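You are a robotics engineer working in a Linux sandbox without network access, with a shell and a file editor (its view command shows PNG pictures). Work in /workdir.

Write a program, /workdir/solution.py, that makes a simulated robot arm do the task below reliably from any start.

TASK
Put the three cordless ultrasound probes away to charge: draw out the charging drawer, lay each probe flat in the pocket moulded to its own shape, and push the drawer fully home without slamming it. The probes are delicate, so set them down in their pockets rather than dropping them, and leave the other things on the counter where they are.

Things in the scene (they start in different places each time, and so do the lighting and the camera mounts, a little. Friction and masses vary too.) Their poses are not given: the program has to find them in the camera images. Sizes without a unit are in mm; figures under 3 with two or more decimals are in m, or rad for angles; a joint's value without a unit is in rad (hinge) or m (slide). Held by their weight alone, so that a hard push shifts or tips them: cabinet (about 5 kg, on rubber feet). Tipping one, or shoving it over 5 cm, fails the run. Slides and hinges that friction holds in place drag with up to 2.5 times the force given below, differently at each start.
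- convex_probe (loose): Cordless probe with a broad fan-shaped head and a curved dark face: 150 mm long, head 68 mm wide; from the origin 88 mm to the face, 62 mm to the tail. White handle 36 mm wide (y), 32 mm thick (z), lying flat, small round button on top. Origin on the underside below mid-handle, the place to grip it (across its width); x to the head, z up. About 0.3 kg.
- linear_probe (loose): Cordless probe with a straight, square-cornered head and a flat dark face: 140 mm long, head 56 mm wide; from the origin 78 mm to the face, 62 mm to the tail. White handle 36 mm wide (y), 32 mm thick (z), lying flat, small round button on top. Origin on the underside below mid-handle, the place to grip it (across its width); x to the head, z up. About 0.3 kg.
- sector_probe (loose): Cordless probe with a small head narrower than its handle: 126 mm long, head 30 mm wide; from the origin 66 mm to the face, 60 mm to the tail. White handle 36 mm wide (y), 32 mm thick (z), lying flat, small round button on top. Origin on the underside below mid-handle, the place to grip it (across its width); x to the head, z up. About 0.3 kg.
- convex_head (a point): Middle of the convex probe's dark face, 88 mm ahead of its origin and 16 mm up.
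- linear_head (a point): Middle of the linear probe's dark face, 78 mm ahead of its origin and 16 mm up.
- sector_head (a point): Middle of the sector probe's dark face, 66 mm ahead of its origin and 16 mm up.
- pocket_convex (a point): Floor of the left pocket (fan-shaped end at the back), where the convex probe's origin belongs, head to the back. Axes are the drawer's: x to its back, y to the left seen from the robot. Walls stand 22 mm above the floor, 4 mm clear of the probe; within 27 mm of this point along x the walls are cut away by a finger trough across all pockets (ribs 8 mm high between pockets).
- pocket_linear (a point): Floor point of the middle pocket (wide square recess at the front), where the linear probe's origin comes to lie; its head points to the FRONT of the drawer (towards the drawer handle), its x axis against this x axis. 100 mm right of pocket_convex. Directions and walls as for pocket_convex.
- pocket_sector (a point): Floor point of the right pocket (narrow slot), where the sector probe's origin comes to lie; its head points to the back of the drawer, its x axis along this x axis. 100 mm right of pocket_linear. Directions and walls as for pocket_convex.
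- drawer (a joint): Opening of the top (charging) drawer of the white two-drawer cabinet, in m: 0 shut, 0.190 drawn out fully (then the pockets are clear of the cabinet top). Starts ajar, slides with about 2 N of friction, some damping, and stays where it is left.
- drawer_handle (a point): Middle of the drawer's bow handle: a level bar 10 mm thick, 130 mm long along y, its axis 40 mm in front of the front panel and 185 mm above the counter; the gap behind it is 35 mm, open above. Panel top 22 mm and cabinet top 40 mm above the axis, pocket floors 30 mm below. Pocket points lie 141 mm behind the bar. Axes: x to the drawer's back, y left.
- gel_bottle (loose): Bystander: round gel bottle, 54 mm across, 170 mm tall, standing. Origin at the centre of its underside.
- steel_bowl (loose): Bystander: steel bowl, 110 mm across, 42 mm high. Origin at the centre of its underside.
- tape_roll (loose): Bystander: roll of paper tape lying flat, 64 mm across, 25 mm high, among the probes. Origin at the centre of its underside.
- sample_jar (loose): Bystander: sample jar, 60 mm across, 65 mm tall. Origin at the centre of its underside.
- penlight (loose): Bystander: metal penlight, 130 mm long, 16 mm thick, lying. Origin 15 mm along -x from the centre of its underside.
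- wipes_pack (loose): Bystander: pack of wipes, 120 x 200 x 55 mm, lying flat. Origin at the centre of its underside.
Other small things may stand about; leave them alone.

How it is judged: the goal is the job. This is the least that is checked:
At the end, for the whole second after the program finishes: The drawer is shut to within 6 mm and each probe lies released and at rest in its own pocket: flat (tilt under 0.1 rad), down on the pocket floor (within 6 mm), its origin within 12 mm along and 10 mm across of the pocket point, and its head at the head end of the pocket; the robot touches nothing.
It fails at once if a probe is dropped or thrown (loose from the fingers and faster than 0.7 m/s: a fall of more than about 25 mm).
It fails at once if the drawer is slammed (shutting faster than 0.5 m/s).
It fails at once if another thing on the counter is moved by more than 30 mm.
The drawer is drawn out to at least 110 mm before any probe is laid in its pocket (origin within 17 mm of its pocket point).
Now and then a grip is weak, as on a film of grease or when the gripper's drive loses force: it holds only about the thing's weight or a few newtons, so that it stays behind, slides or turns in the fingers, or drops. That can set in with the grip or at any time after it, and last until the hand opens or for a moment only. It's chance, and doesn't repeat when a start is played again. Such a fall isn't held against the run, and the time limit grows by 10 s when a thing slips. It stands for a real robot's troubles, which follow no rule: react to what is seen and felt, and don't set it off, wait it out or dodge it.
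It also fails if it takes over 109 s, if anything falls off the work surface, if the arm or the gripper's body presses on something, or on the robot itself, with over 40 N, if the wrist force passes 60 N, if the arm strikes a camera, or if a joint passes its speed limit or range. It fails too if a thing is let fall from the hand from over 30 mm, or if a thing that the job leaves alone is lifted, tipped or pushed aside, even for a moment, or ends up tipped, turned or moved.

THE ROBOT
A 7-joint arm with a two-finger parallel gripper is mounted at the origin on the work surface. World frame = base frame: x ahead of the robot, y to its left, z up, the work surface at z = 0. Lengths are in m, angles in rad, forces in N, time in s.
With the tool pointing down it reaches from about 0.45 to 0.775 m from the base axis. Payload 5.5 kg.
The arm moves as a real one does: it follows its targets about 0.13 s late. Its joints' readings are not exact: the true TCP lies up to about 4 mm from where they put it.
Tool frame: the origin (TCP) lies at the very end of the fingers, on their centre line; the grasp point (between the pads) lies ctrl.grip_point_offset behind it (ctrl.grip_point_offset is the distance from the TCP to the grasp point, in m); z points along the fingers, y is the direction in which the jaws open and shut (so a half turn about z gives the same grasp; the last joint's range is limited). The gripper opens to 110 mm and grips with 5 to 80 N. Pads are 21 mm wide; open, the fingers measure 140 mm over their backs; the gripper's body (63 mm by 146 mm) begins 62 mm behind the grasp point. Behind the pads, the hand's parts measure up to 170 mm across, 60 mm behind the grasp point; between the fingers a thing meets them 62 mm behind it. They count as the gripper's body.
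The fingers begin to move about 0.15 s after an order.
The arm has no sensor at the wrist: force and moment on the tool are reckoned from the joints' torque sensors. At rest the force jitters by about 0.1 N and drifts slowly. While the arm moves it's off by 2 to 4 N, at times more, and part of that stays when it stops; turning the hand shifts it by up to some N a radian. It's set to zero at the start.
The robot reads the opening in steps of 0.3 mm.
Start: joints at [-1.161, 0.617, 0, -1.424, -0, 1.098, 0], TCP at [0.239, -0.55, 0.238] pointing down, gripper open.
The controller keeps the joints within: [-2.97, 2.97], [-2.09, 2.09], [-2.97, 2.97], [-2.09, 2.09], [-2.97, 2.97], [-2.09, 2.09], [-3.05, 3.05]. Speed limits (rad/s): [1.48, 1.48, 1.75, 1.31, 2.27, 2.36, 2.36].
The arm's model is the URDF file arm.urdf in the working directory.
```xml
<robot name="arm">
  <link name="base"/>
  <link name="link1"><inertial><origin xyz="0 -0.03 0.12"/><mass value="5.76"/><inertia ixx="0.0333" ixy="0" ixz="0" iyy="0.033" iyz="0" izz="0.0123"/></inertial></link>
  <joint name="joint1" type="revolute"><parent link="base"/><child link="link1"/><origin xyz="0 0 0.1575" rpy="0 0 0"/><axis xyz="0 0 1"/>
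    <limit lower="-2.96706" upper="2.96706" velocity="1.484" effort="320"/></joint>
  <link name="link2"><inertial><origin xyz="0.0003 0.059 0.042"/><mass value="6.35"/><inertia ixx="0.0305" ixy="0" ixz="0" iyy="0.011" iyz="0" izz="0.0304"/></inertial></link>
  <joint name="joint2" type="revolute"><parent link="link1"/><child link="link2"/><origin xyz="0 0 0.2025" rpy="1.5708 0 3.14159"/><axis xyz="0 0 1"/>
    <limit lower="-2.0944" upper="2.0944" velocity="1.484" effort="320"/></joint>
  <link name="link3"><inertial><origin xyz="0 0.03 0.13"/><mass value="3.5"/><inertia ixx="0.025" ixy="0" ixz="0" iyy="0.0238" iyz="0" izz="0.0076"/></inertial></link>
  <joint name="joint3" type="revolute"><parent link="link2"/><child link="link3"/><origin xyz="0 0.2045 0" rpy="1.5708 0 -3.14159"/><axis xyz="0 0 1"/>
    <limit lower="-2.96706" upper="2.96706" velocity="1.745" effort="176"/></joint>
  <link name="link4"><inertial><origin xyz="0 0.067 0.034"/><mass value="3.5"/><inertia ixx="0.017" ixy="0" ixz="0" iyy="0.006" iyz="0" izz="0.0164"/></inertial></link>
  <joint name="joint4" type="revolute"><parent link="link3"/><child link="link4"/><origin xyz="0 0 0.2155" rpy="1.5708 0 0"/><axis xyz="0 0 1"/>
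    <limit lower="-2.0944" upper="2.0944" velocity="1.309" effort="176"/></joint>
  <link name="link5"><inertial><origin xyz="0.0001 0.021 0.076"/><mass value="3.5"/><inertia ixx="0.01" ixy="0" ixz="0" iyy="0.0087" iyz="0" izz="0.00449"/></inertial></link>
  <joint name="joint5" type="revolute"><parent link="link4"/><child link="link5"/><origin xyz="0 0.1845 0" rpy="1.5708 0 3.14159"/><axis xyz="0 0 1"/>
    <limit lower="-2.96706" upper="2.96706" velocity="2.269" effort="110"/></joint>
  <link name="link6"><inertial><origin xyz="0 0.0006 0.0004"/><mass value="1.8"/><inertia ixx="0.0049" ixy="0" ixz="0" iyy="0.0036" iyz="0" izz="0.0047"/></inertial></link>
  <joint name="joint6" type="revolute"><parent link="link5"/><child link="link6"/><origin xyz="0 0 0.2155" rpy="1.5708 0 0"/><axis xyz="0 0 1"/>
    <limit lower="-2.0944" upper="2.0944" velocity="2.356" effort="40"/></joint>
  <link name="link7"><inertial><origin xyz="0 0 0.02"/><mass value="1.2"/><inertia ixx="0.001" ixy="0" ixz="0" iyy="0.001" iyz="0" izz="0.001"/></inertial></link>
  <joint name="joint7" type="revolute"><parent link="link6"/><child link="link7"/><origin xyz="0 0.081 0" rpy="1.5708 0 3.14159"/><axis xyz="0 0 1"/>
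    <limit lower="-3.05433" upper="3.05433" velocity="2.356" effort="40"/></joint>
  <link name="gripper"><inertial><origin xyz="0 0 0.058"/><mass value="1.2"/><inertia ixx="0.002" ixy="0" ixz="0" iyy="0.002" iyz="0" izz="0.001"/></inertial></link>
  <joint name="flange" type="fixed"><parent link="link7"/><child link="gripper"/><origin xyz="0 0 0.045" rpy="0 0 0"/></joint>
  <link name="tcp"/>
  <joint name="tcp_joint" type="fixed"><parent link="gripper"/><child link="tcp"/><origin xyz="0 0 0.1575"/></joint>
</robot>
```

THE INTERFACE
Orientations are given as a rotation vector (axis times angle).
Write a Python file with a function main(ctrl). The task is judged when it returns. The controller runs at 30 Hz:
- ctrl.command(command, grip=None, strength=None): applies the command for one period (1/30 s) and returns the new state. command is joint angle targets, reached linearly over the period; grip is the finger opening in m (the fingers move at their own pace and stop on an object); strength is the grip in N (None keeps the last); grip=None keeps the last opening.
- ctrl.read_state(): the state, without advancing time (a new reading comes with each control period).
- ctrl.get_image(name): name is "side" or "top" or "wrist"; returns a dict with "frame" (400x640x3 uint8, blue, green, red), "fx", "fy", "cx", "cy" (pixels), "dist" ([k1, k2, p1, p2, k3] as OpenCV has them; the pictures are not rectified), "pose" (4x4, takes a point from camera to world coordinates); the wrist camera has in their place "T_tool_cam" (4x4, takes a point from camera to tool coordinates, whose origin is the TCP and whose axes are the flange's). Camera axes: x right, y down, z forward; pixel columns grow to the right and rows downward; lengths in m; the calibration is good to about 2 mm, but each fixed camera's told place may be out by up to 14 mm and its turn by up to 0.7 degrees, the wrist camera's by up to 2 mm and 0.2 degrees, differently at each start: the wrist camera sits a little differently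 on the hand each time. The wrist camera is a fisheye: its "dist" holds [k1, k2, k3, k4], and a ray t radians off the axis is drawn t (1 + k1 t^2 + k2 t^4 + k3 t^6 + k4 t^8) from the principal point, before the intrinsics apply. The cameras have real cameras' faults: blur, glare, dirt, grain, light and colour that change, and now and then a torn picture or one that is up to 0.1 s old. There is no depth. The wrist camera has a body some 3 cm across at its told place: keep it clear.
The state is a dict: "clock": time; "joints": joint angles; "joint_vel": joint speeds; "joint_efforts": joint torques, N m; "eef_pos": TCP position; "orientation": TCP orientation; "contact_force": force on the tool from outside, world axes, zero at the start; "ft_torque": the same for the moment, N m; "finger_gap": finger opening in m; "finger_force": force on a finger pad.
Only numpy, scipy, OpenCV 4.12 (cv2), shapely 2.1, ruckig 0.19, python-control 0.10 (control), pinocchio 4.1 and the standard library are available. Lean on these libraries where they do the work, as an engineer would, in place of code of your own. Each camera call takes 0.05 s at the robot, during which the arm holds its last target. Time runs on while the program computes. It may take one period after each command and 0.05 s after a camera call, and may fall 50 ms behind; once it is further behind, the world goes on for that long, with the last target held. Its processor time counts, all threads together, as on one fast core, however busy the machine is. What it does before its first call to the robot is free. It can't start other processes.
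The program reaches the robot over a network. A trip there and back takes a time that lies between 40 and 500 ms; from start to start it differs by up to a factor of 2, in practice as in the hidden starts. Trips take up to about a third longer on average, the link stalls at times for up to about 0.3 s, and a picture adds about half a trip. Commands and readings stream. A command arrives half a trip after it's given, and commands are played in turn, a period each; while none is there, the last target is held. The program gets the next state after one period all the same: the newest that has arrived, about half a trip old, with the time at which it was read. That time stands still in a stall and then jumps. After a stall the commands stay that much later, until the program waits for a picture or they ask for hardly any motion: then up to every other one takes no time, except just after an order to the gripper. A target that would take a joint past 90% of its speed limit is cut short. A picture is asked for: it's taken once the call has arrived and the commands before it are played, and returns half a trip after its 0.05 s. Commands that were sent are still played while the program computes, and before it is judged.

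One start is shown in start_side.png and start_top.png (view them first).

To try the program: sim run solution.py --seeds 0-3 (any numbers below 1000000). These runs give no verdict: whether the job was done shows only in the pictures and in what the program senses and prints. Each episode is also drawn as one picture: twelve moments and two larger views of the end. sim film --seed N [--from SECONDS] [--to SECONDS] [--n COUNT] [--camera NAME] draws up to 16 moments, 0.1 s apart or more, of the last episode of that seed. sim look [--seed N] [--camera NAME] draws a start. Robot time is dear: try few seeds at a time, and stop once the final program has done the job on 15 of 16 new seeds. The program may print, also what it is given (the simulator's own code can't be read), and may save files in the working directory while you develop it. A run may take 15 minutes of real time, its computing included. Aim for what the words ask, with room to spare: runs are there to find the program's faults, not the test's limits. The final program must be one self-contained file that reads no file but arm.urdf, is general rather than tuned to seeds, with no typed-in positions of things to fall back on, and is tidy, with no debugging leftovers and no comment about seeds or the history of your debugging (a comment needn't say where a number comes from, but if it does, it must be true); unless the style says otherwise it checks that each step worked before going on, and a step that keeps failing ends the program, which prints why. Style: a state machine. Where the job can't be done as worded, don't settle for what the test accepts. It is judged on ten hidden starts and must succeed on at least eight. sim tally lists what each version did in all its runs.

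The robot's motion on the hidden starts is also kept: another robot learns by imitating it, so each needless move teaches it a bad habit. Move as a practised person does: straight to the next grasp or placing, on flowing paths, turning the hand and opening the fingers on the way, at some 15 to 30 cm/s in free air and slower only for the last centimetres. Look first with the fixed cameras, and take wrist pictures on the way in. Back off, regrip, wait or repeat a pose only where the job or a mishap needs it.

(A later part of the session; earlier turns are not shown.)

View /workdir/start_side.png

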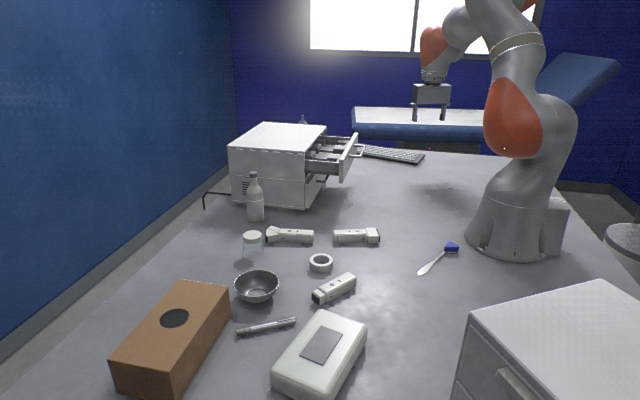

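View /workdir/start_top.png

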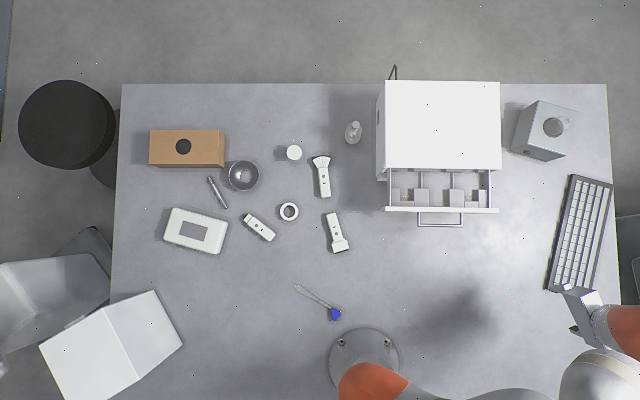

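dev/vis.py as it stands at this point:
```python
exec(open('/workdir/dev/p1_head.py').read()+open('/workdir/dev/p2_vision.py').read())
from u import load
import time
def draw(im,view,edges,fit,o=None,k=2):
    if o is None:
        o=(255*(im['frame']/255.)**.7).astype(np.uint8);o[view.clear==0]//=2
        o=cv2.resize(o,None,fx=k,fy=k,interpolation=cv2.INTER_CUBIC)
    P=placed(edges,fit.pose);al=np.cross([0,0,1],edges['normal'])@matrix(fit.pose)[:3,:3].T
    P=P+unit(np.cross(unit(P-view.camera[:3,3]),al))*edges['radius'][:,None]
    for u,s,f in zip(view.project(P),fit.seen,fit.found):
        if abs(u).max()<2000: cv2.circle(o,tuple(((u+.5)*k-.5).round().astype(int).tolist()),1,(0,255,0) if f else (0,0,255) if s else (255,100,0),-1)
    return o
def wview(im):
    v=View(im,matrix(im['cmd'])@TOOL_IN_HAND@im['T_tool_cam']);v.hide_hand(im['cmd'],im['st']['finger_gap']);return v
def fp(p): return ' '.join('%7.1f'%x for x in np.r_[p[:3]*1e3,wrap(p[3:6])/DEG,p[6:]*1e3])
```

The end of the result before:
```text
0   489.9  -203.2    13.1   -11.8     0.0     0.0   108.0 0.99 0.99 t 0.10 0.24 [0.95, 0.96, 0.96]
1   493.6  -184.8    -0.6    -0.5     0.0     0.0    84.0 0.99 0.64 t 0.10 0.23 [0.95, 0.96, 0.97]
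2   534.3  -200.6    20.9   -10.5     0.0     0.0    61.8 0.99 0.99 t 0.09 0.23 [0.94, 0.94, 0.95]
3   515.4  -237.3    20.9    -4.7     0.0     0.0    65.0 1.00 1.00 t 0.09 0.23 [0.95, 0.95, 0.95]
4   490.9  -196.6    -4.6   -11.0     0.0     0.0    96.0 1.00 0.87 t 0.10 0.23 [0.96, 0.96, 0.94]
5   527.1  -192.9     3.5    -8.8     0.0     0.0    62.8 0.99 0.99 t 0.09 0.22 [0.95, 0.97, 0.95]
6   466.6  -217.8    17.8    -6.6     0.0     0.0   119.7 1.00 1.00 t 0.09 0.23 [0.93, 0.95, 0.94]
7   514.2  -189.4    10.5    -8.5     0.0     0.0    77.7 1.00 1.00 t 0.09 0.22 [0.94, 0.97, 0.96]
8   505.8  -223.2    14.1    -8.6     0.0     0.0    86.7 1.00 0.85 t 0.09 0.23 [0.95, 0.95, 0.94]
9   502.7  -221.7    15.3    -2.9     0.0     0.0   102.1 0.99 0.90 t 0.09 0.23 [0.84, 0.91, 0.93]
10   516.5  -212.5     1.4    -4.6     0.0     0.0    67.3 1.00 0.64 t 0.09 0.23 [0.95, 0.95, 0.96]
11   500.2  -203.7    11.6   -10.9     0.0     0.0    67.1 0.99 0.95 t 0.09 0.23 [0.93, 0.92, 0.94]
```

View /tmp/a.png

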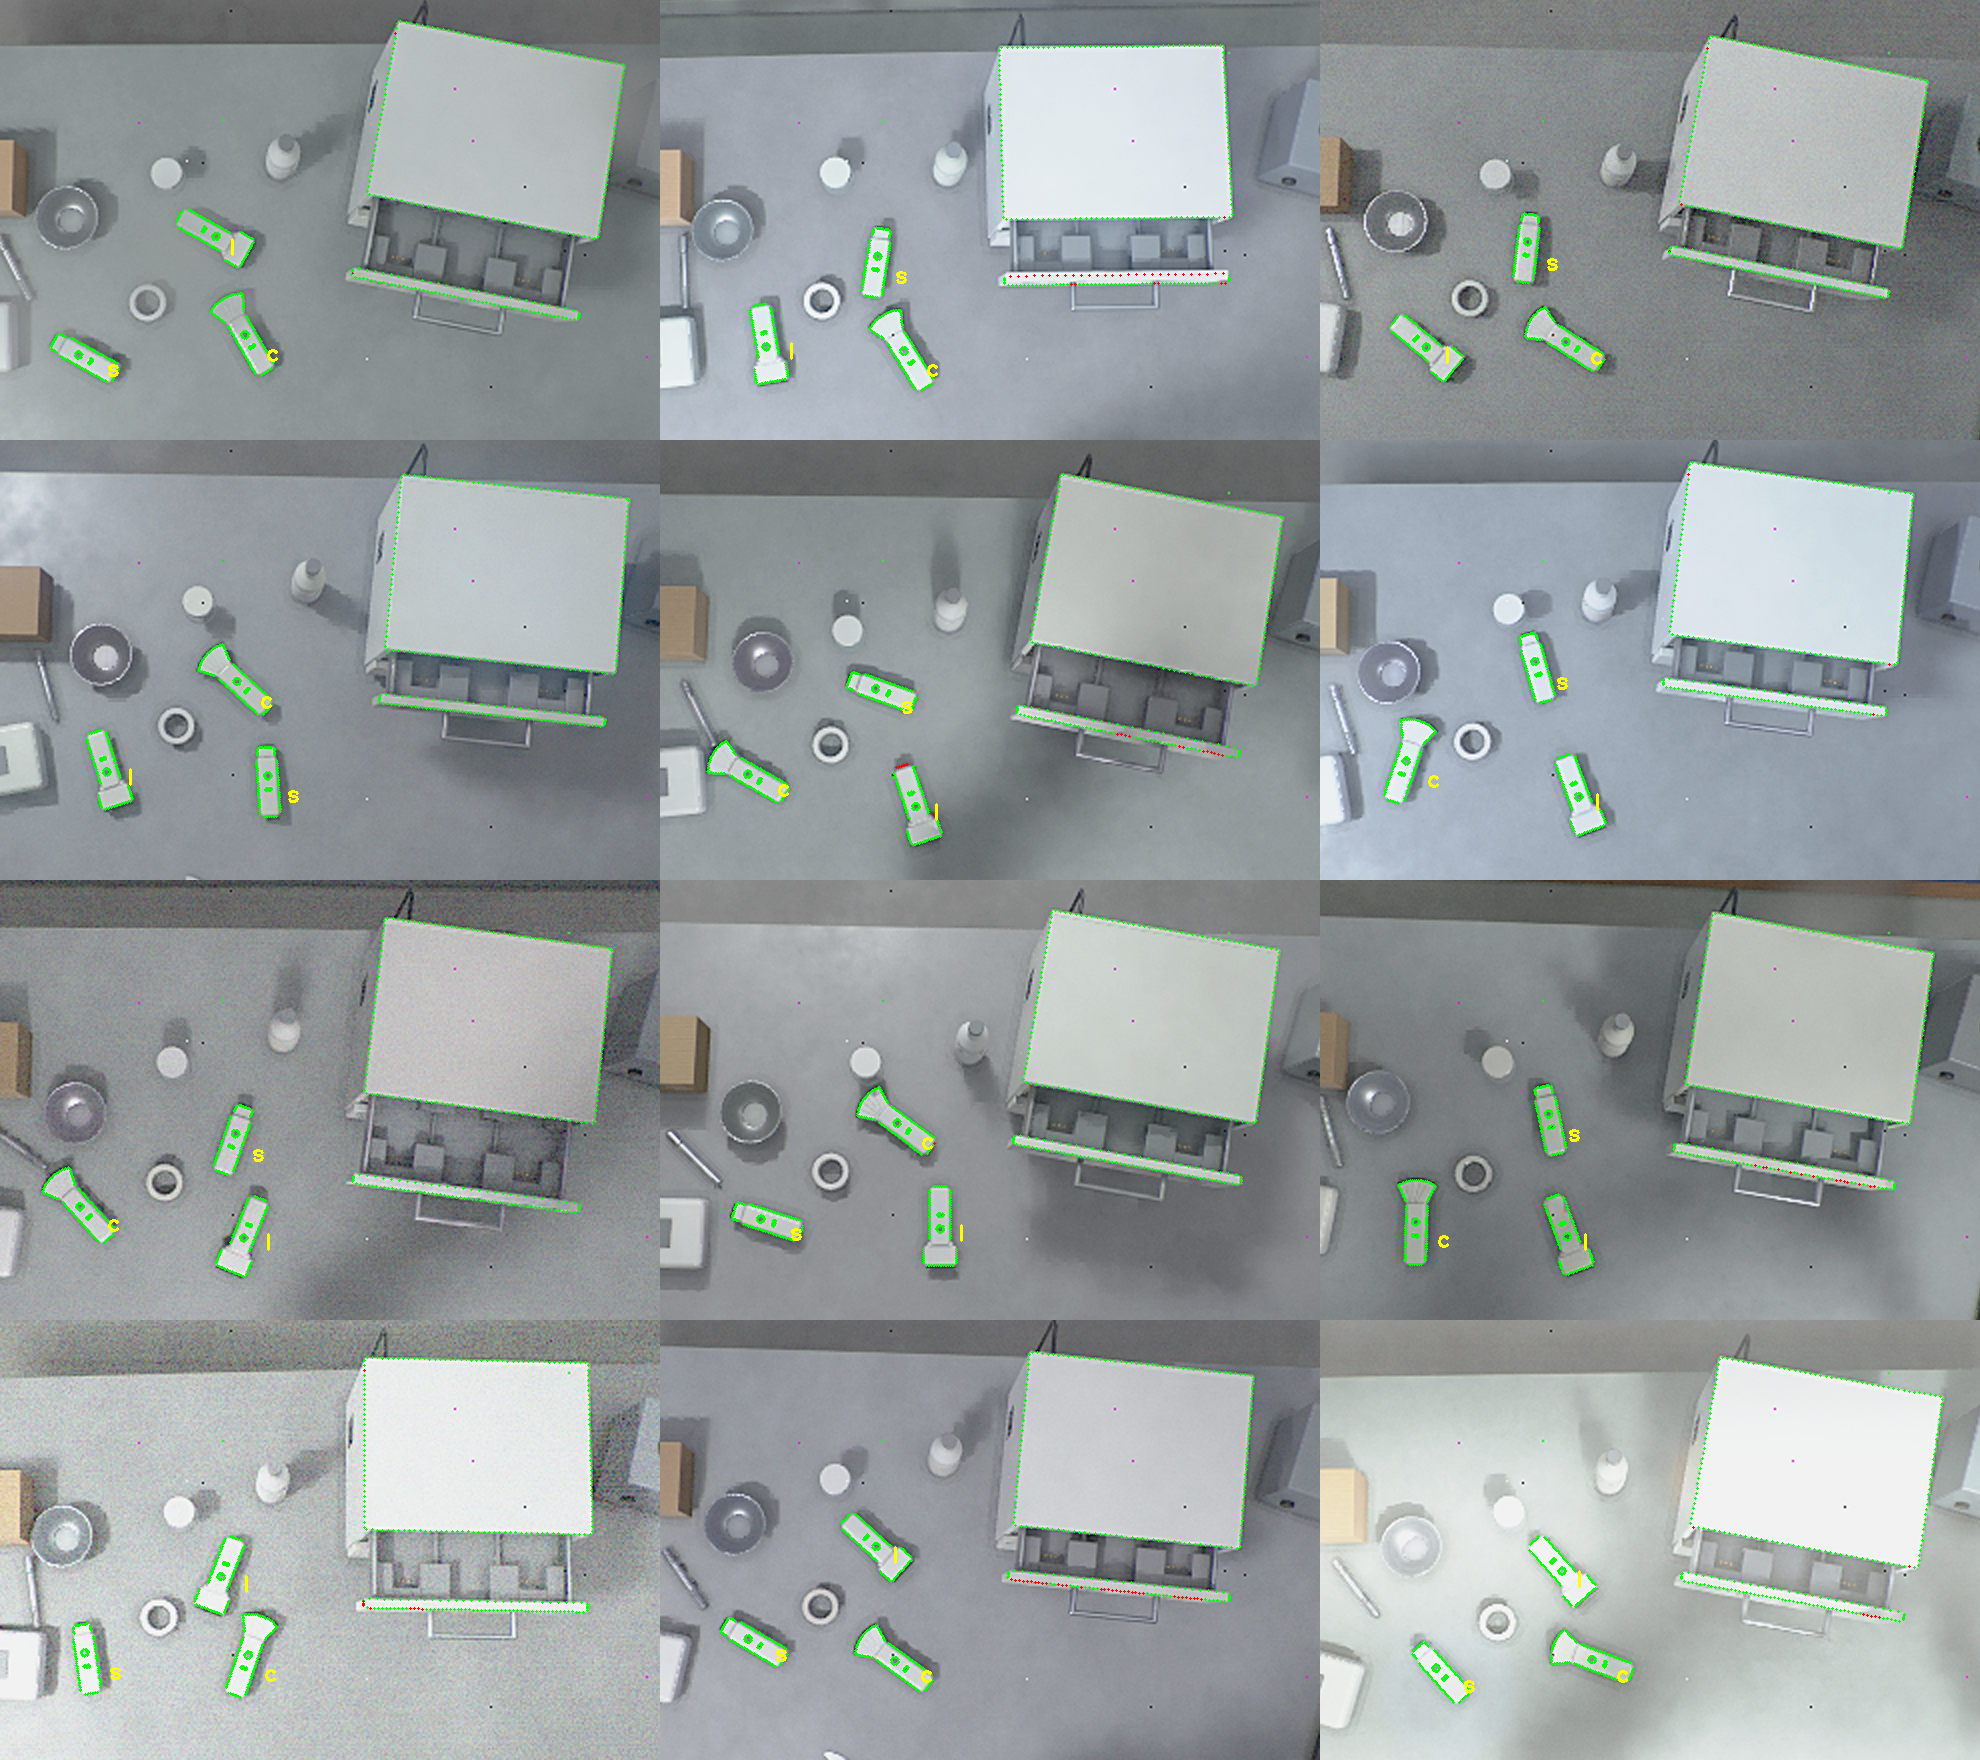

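```bash
cd /workdir/dev; cat >> vis.py <<'E'
def resid(view,edges,p,reach=3):
    points=placed(edges,p);turn=matrix(p)[:3,:3];along=np.cross([0,0,1],edges["normal"])@turn.T
    sight=unit(points-view.camera[:3,3]);bulge=unit(np.cross(sight,along))*edges["radius"][:,None]
    px=view.project(points+bulge);t=unit(view.project(points+bulge+MM*along)-px);ac=t[:,::-1]*[-1,1]
    o,c,s=find_edges(view,px,ac,reach)
    k=np.sum((view.project(points+bulge+MM*edges['normal']@turn.T)-px)*ac,1)
    return np.where(s&(c>.015),o/k,np.nan),s,c
def segs(e):
    key=[(int(p),*np.round(n[:2],2).tolist(),round(float(n@(q+n*r))*1e3,1)) if p not in(PINS,) and not(p==MARKS and q[0]>0) else (int(p),*np.round(n[:2]).tolist(),0) for q,n,r,p in e]
    return {k:np.array([x==k for x in key]) for k in dict.fromkeys(key)}
def table(e,rs):
    import warnings;warnings.simplefilter('ignore')
    for k,m in segs(e).items(): print('%-28s'%(k,),' '.join('%5.1f'%np.nanmedian(r[m]) if np.isfinite(r[m]).sum()>=max(1,.3*m.sum()) else '    x' if s[m].mean()>.5 else '    .' for r,s,c in rs))
E
cat > t_w.py <<'E'
from vis import *
p,_=load('../data/ex2.pkl');q,_=load('../data/ex1.pkl')
out=[];rs=[]
for i,x,op in [(0,.5085,80),(1,.5085,80),(3,.397,190),(4,.397,190),(5,.397,190),(6,.397,190),(7,.397,190),(8,.397,190),(9,.397,190),(14,.573,14),(15,.587,0),(16,.587,0)]:
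    v=wview(p[i]);e=DRAWER_EDGES
    if op<100: e=e[(e['part']==CABINET)|(e['point'][:,0]<.04+op*MM)]
    f=refine(v,e,np.r_[pose(x,-.202,0,-.01),op*MM],np.r_[spread_of(5,2,1),.005])
    print(i,fp(f.pose),'cab x %.1f'%((f.pose[0]+f.pose[6])*1e3),[round(f.support(k),2) for k in (CABINET,PANEL,TRAY,PINS)]);out.append(draw(p[i],v,e,f,k=1));rs.append(resid(v,DRAWER_EDGES,f.pose,5))
table(DRAWER_EDGES,rs)
cv2.imwrite('/tmp/a.png',np.vstack([np.hstack(out[i:i+3]) for i in range(0,12,3)]))
out=[]
for pr,ims,g in [(PROBES[0],q[3:6]+[p[10]],pose(.603,.17,0,-.17)),(PROBES[2],q[6:9],pose(.44,.12,0,.52)),(PROBES[1],q[9:12],pose(.468,.367,0,-2.98))]:
    rs=[]
    for im in ims:
        v=wview(im);t=time.process_time();sc,s=best_match(v,pr.edges,g,.035,g[3]+degrees(9,3),.0015);f=refine(v,pr.edges,s,spread_of(3,3,3));t=time.process_time()-t
        print(pr.name,'%.2f %.3f'%(sc,t),fp(f.pose),[round(f.support(k),2) for k in (MARKS,HANDLE,HEAD)]);out.append(draw(im,v,pr.edges,f,k=1));rs.append(resid(v,pr.edges,f.pose,4))
    if pr is PROBES[0]:
      for im in p[12:14]:
        v=wview(im);f=refine(v,pr.edges,compose(im['cmd'],pose(0,0,-.013)),spread_of(3,3,3,5))
        print('held',fp(relative(im['cmd'],f.pose)),[round(f.support(k),2) for k in (MARKS,HANDLE,HEAD)]);out.append(draw(im,v,pr.edges,f,k=1));rs.append(resid(v,pr.edges,f.pose,4))
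    table(pr.edges,rs)
cv2.imwrite('/tmp/b.png',np.vstack([np.hstack(out[i:i+3]) for i in range(0,12,3)]))
E
python3 t_w.py
```

View /tmp/a.png

View /tmp/b.png

```text
0   508.2  -205.3     1.5    -0.6     0.0     0.0    77.8 cab x 586.0 [np.float64(0.86), np.float64(0.81), np.float64(0.72), np.float64(1.0)]
1   508.1  -205.0     1.6    -0.6     0.0     0.0    78.3 cab x 586.4 [np.float64(1.0), np.float64(0.98), np.float64(0.76), np.float64(0.94)]
3   396.2  -204.2     0.9    -0.6     0.0     0.0   190.0 cab x 586.2 [0.0, np.float64(0.84), np.float64(0.71), np.float64(0.67)]
4   396.0  -199.6     1.4    -1.0     0.0     0.0   190.5 cab x 586.5 [np.float64(0.84), np.float64(0.81), np.float64(0.7), np.float64(0.96)]
5   396.4  -199.5     1.3    -1.1     0.0     0.0   190.0 cab x 586.4 [np.float64(0.86), 0.0, np.float64(0.74), np.float64(0.74)]
6   396.0  -200.0     1.3    -1.1     0.0     0.0   190.2 cab x 586.1 [np.float64(0.95), 0.0, np.float64(0.63), np.float64(1.0)]
7   395.6  -200.3     1.6    -1.0     0.0     0.0   190.1 cab x 585.7 [np.float64(0.96), 0.0, np.float64(0.72), np.float64(0.87)]
8   396.0  -199.6     1.1    -1.0     0.0     0.0   190.0 cab x 586.0 [0.0, np.float64(0.98), np.float64(0.79), np.float64(1.0)]
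9   396.2  -199.8     1.5    -1.0     0.0     0.0   190.9 cab x 587.1 [np.float64(0.91), 0.0, np.float64(0.69), np.float64(0.86)]
14   573.4  -201.9     3.6    -1.0     0.0     0.0    13.4 cab x 586.8 [np.float64(1.0), np.float64(0.79), 0.0, 0.0]
15   586.9  -202.0    -0.0    -1.1     0.0     0.0    -0.1 cab x 586.8 [np.float64(1.0), 0.0, 0.0, 0.0]
16   587.0  -202.0    -0.0    -1.0     0.0     0.0    -0.0 cab x 587.0 [np.float64(1.0), 0.0, 0.0, 0.0]
(3, -1.0, -0.0, -54.0)         0.0  -0.0     .   0.0   0.0   0.0   0.0     .  -0.0  -0.0   0.0  -0.0
(3, 0.0, -1.0, 173.0)            .     .     .     .     .     .     .     .     .     .     .     .
(3, 1.0, -0.0, 322.0)            .     .     .     .     .     .     .     .     .     .     .     .
(3, 0.0, 1.0, 173.0)             .     .     .     .     .     .     .     .     .     .     .     .
(4, -1.0, -0.0, -40.0)         0.0   0.0  -0.1     .     .     .     .  -0.1     .   0.0   1.1   1.2
(4, 1.0, -0.0, 54.0)           0.6   0.2  -0.1  -0.0     .     .     .  -0.0     .   0.1   0.1  -1.9
(4, 0.0, -1.0, 171.0)          0.1   0.2     .     .     .     .     .   0.3     .     .     .   3.6
(4, 0.0, 1.0, 171.0)           0.5   1.0     .     .     .     .     .   0.9     .     .     .     .
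(6, -1.0, -0.0, -114.0)       -1.5  -1.0  -0.8     x     x     x     x     x  -2.7     .     .     .
(6, 0.0, -1.0, 78.0)          -0.2  -0.1  -1.5  -0.0   0.0  -0.1  -0.1   0.0  -0.1     .     .     .
(6, 0.0, 1.0, 78.0)            0.0   0.1   0.3  -0.1   1.4   0.0   0.2  -0.0  -1.3     .     .     .
(6, 0.0, 1.0, -32.0)          -0.0  -0.1  -0.0   1.5   0.5   1.5  -0.1   1.7     .     .     .     x
(6, 0.0, -1.0, -32.0)         -0.1  -0.0   0.0  -0.1  -0.0  -0.0     .  -0.1     .     .     .     x
(6, 0.0, 1.0, -122.0)          0.0   0.0  -0.1  -0.0   1.3   0.3   1.4  -0.0   0.1     .     .     .
(6, 0.0, -1.0, -122.0)         0.1   0.1     .  -0.2  -0.1     .   0.1  -0.1     .     .     .     x
(6, -1.0, -0.0, -168.0)          .     .     .   0.0   0.1   0.1   0.0   0.2   0.2     .     .     .
(6, 0.0, 1.0, -22.0)             .     .     .   0.9   0.6   1.3  -0.0   1.1   1.2     .     .     .
(6, 0.0, -1.0, -22.0)            .     .     .   0.2   0.0   0.0   0.0  -0.0   0.0     .     .     .
(6, -1.0, -0.0, -207.0)          .     .     .  -0.0   0.0  -0.1  -0.0   0.1  -0.1     .     .     .
(6, -1.0, -0.0, -211.0)          .     .     .  -0.1  -0.1  -0.1  -0.1   2.6  -0.1     .     .     .
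(6, -1.0, -0.0, -233.0)          .     .     .   1.0   1.7   1.4   1.5     .  -0.4     .     .     .
(7, 1.0, 0.0, 0)              -0.5  -0.6  -0.6  -0.5  -0.5  -0.5  -0.5  -0.6  -0.4     x     .     x
(7, 0.0, 1.0, 0)              -0.4  -0.1  -0.2  -0.6  -0.2  -0.3  -0.3  -0.3  -0.4     x     x     x
(7, -1.0, 0.0, 0)             -0.0   0.2   0.1  -0.6  -0.5  -0.3  -0.3  -0.1  -0.5     x     x     x
(7, 0.0, -1.0, 0)             -0.4  -0.4  -0.6  -0.6  -0.7  -0.5  -0.6  -0.4  -0.5     x     x     x
sector probe 0.96 0.019   602.4   169.8    -1.0    -9.8     0.0     0.0 [np.float64(1.0), np.float64(0.96), np.float64(1.0)]
sector probe 0.72 0.018   602.5   169.8    -1.7   -10.1     0.0     0.0 [np.float64(1.0), np.float64(0.99), 0.5]
sector probe 0.73 0.018   600.4   166.3    -0.1    -9.5     0.0     0.0 [np.float64(0.82), np.float64(1.0), np.float64(1.0)]
sector probe 0.96 0.017   602.7   169.7    -0.1    -9.7     0.0     0.0 [np.float64(1.0), np.float64(0.76), np.float64(1.0)]
held     2.6    -0.5   -11.2     1.3    -3.0     0.0 [np.float64(0.12), np.float64(0.5), np.float64(0.58)]
held     2.6    -0.5   -10.9     0.9    -4.8     0.0 [np.float64(0.38), np.float64(0.31), np.float64(0.75)]
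(0, -1.0, 0.0, 0)              0.0  -0.4   0.1   0.1     x   0.7
(0, -1.0, 1.0, 0)             -0.0  -0.4  -0.5   0.1     x  -0.2
(0, -0.0, 1.0, 0)             -0.1  -0.3  -0.9   0.0     x     x
(0, 1.0, 1.0, 0)              -0.2  -0.0  -0.6  -0.1     x     x
(0, 1.0, 0.0, 0)              -0.1   0.3  -0.0  -0.2   0.1   0.8
(0, 1.0, -1.0, 0)              0.0   0.3   0.4  -0.2     x  -0.1
(0, 0.0, -1.0, 0)              0.1   0.1   0.5  -0.0     x   0.1
(0, -1.0, -1.0, 0)             0.0  -0.1   0.4   0.0  -0.5   0.6
(0, 1.0, -0.0, -14.0)         -0.5  -0.3  -0.4  -0.6     .     .
(0, 0.0, -1.0, -5.0)           0.0   0.2   0.5  -0.1     .     .
(0, -1.0, -0.0, 10.0)          0.3   0.0   0.3   0.1     .     .
(0, 0.0, 1.0, -5.0)           -0.2  -0.4  -0.8   0.0     .     .
(1, 0.0, -1.0, 18.0)          -0.4  -0.1  -0.0  -0.7     .     .
(1, 0.0, 1.0, 18.0)           -0.1  -0.0  -1.3  -0.1     .     .
(1, -1.0, -0.0, 60.0)         -0.0   0.0  -0.1   0.0     .     .
(2, 0.0, -1.0, 15.0)          -0.0   0.1  -0.1  -0.1   0.2   0.0
(2, 0.0, 1.0, 15.0)           -0.0     .  -0.8  -0.1   0.2   0.4
(2, 1.0, -0.0, 62.0)           0.3     .   0.0   0.1     x  -0.6
convex probe 0.94 0.020   435.3   117.1    -0.6    30.6     0.0     0.0 [np.float64(1.0), np.float64(0.99), np.float64(1.0)]
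convex probe 0.80 0.020   435.5   116.9    -0.5    30.6     0.0     0.0 [np.float64(1.0), np.float64(1.0), np.float64(0.95)]
convex probe 0.64 0.020   435.9   112.8    -0.1    31.4     0.0     0.0 [np.float64(1.0), np.float64(1.0), np.float64(0.85)]
(0, -1.0, 0.0, 0)             -0.1  -0.2  -0.1
(0, -1.0, 1.0, 0)             -0.2  -0.2  -0.4
(0, -0.0, 1.0, 0)             -0.3  -0.2  -0.5
(0, 1.0, 1.0, 0)              -0.3  -0.2  -0.4
(0, 1.0, 0.0, 0)              -0.1  -0.1   0.0
(0, 1.0, -1.0, 0)              0.1   0.1   0.2
(0, 0.0, -1.0, 0)              0.2   0.2   0.2
(0, -1.0, -1.0, 0)             0.1  -0.0   0.0
(0, 1.0, -0.0, -14.0)         -0.4  -0.3  -0.3
(0, 0.0, -1.0, -5.0)           0.2   0.1  -0.1
(0, -1.0, -0.0, 10.0)          0.2   0.1  -0.0
(0, 0.0, 1.0, -5.0)           -0.3  -0.4  -0.3
(1, 0.0, -1.0, 18.0)          -0.0  -0.0  -0.2
(1, 0.0, 1.0, 18.0)            0.0   0.0  -0.9
(1, -1.0, -0.0, 62.0)         -0.3     .     .
(2, -0.43, -0.9, -3.9)        -0.0  -0.1  -0.0
(2, 0.9, -0.43, 81.9)         -0.3  -0.3  -0.9
(2, 0.98, -0.19, 83.7)         0.1   0.1  -0.5
(2, 1.0, -0.0, 84.0)           0.5   0.5   0.1
(2, 0.98, 0.19, 83.7)          0.1   0.1  -0.1
(2, 0.9, 0.43, 81.9)          -0.0  -0.1   0.0
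(2, -0.43, 0.9, -3.9)          0.1  -0.0   0.8
linear probe 0.87 0.019   468.9   367.6    -4.2  -170.8     0.0     0.0 [np.float64(0.96), np.float64(0.98), np.float64(0.91)]
linear probe 0.76 0.019   470.2   367.6    -2.6  -170.9     0.0     0.0 [np.float64(0.89), np.float64(0.95), np.float64(0.88)]
linear probe 0.58 0.019   468.9   364.1     0.9  -170.2     0.0     0.0 [np.float64(1.0), np.float64(0.79), 0.0]
(0, -1.0, 0.0, 0)             -0.7  -0.6   0.0
(0, -1.0, 1.0, 0)             -0.2  -0.3   0.2
(0, -0.0, 1.0, 0)              0.3   0.1  -0.0
(0, 1.0, 1.0, 0)               0.4   0.4  -0.0
(0, 1.0, 0.0, 0)               0.3   0.5   0.0
(0, 1.0, -1.0, 0)              0.1   0.3   0.1
(0, 0.0, -1.0, 0)             -0.2  -0.1  -0.1
(0, -1.0, -1.0, 0)            -0.7  -0.5  -0.1
(0, 1.0, -0.0, -14.0)         -0.1   0.0   0.0
(0, 0.0, -1.0, -5.0)          -0.3  -0.1  -0.6
(0, -1.0, -0.0, 10.0)         -0.1  -0.1  -0.0
(0, 0.0, 1.0, -5.0)            0.1   0.1   0.3
(1, 0.0, -1.0, 18.0)           0.0   0.2  -1.2
(1, 0.0, 1.0, 18.0)           -0.0   0.1  -0.3
(1, -1.0, -0.0, 62.0)          1.7     .   0.0
(2, 0.0, -1.0, 28.0)          -0.1  -0.1   0.2
(2, 0.0, 1.0, 28.0)           -0.2  -0.6     .
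(2, 1.0, -0.0, 74.0)          -0.1  -0.1     .
```

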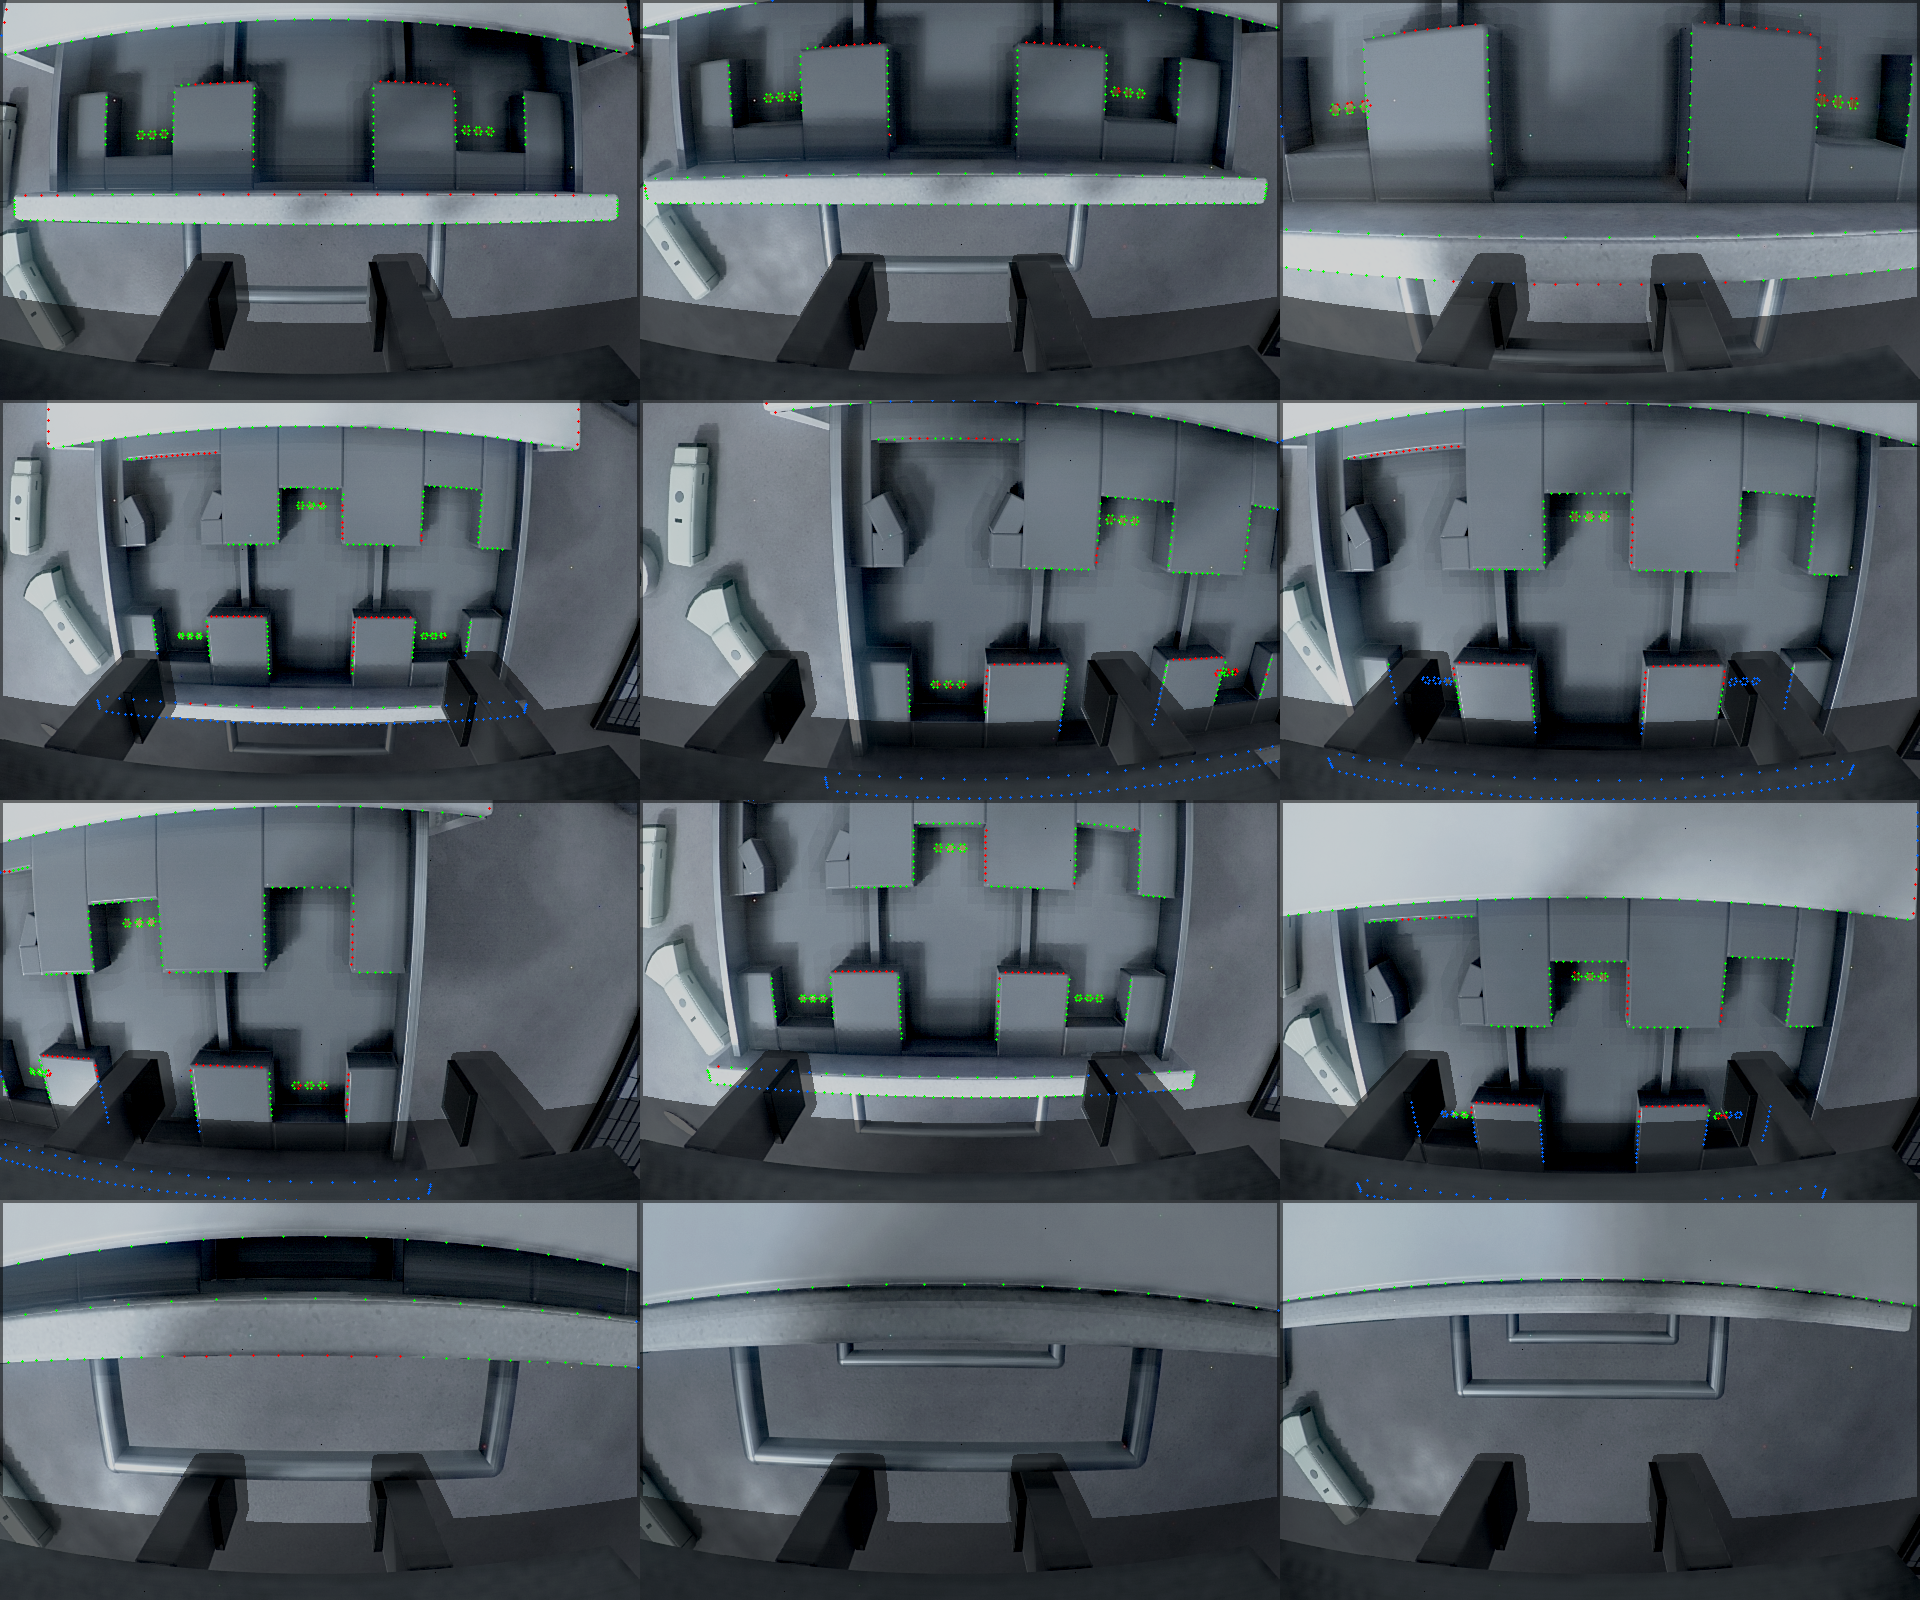

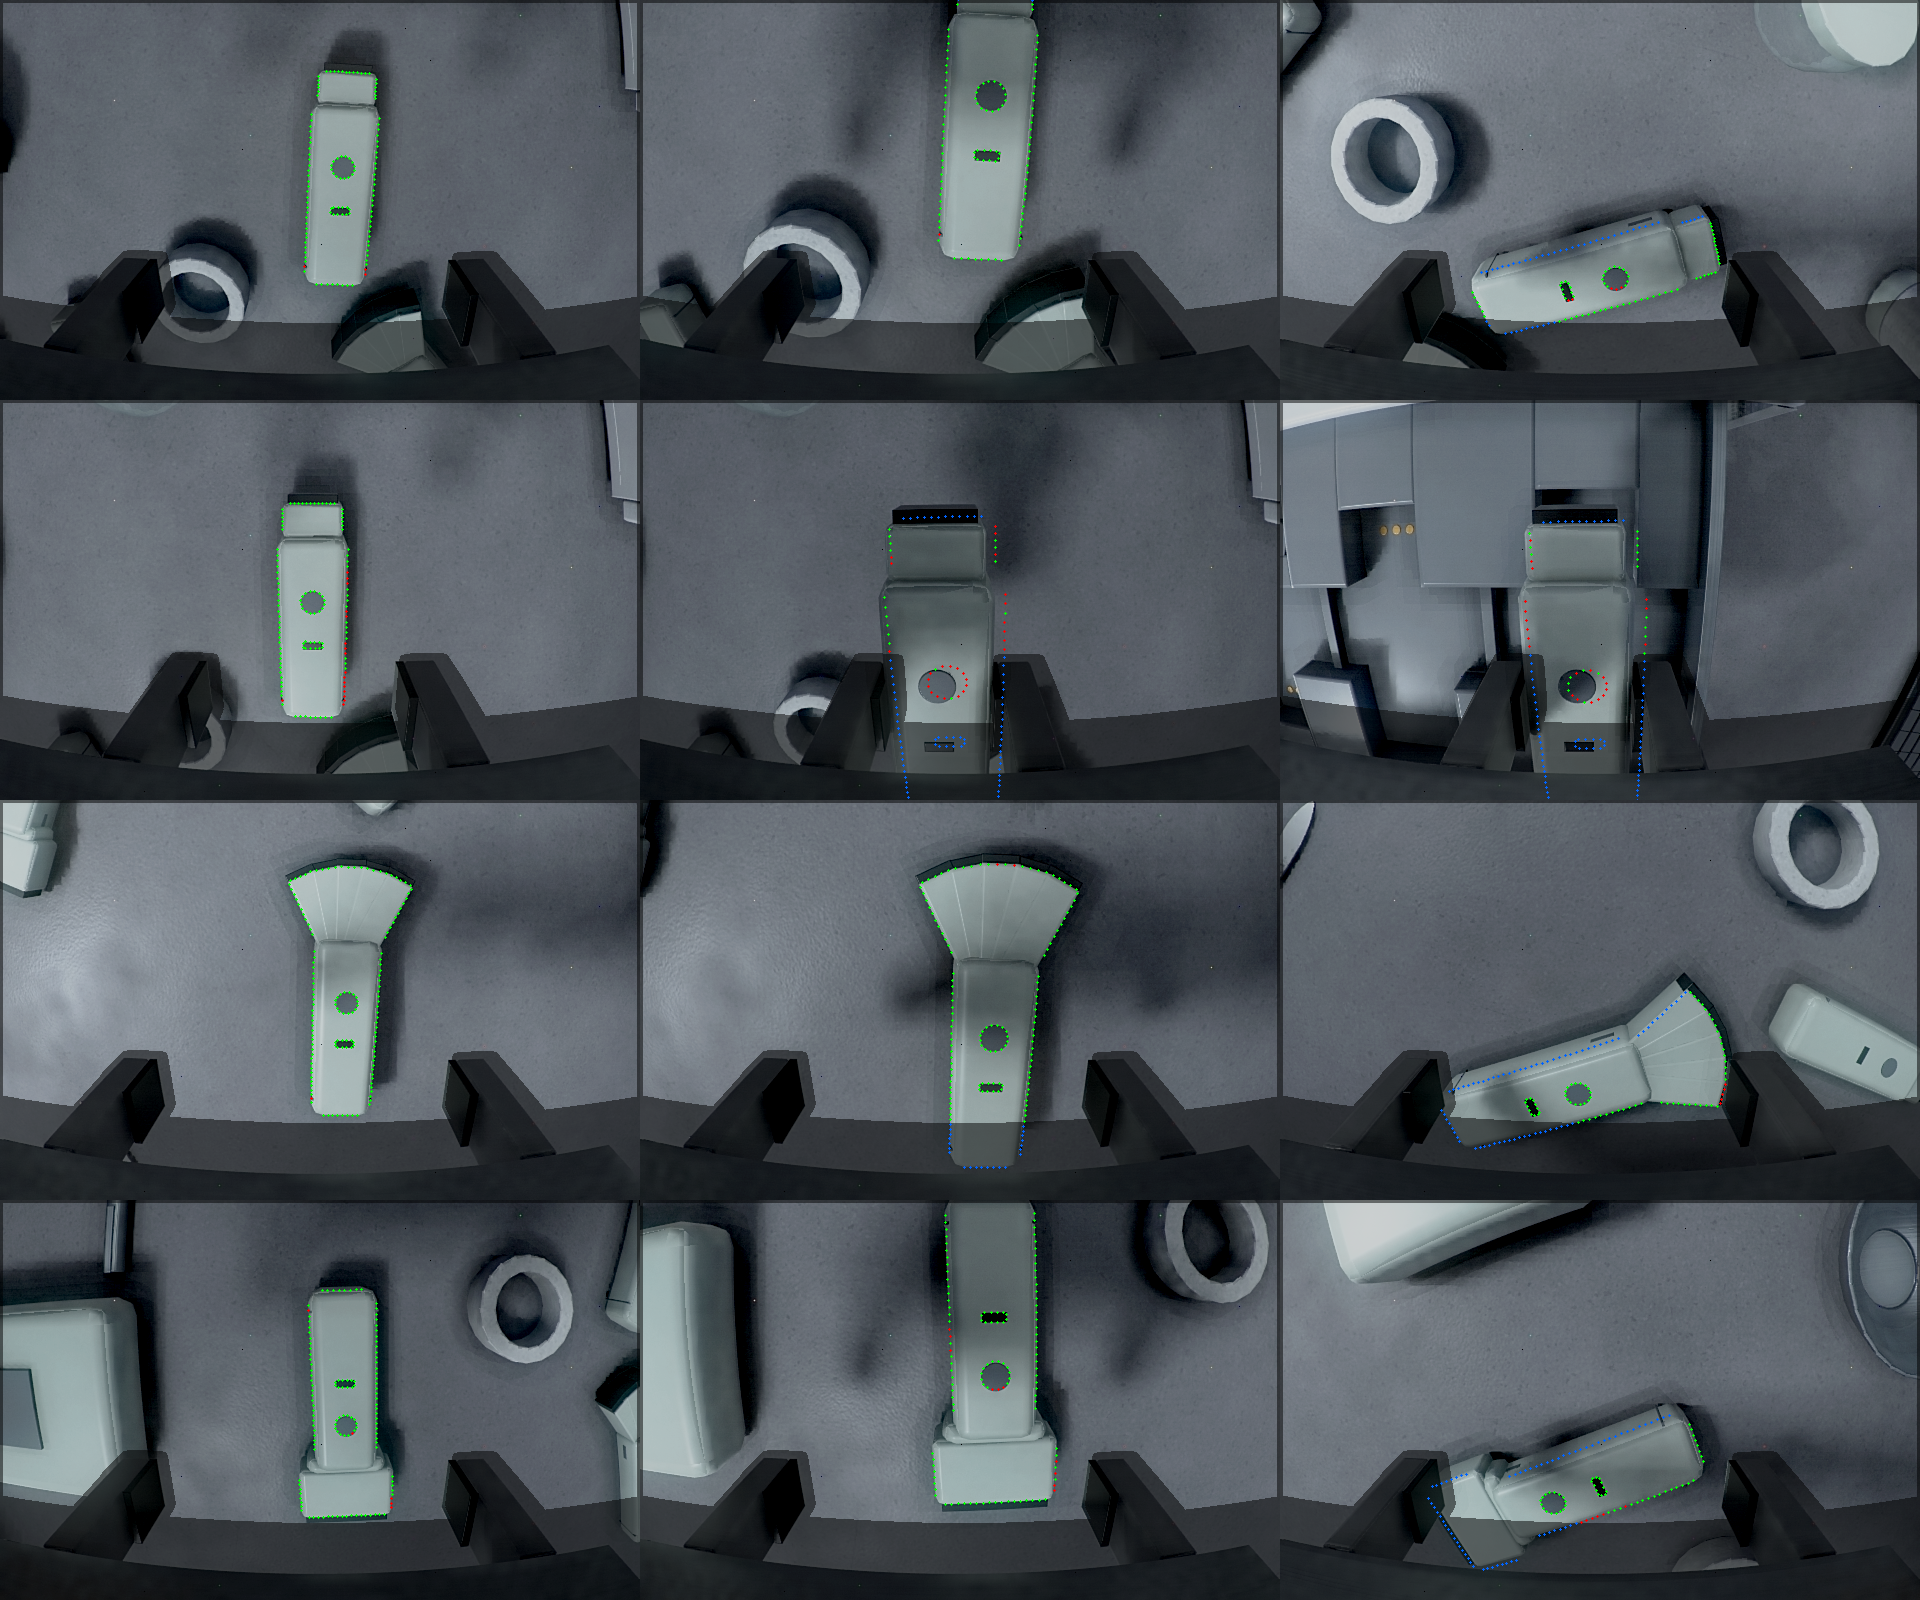

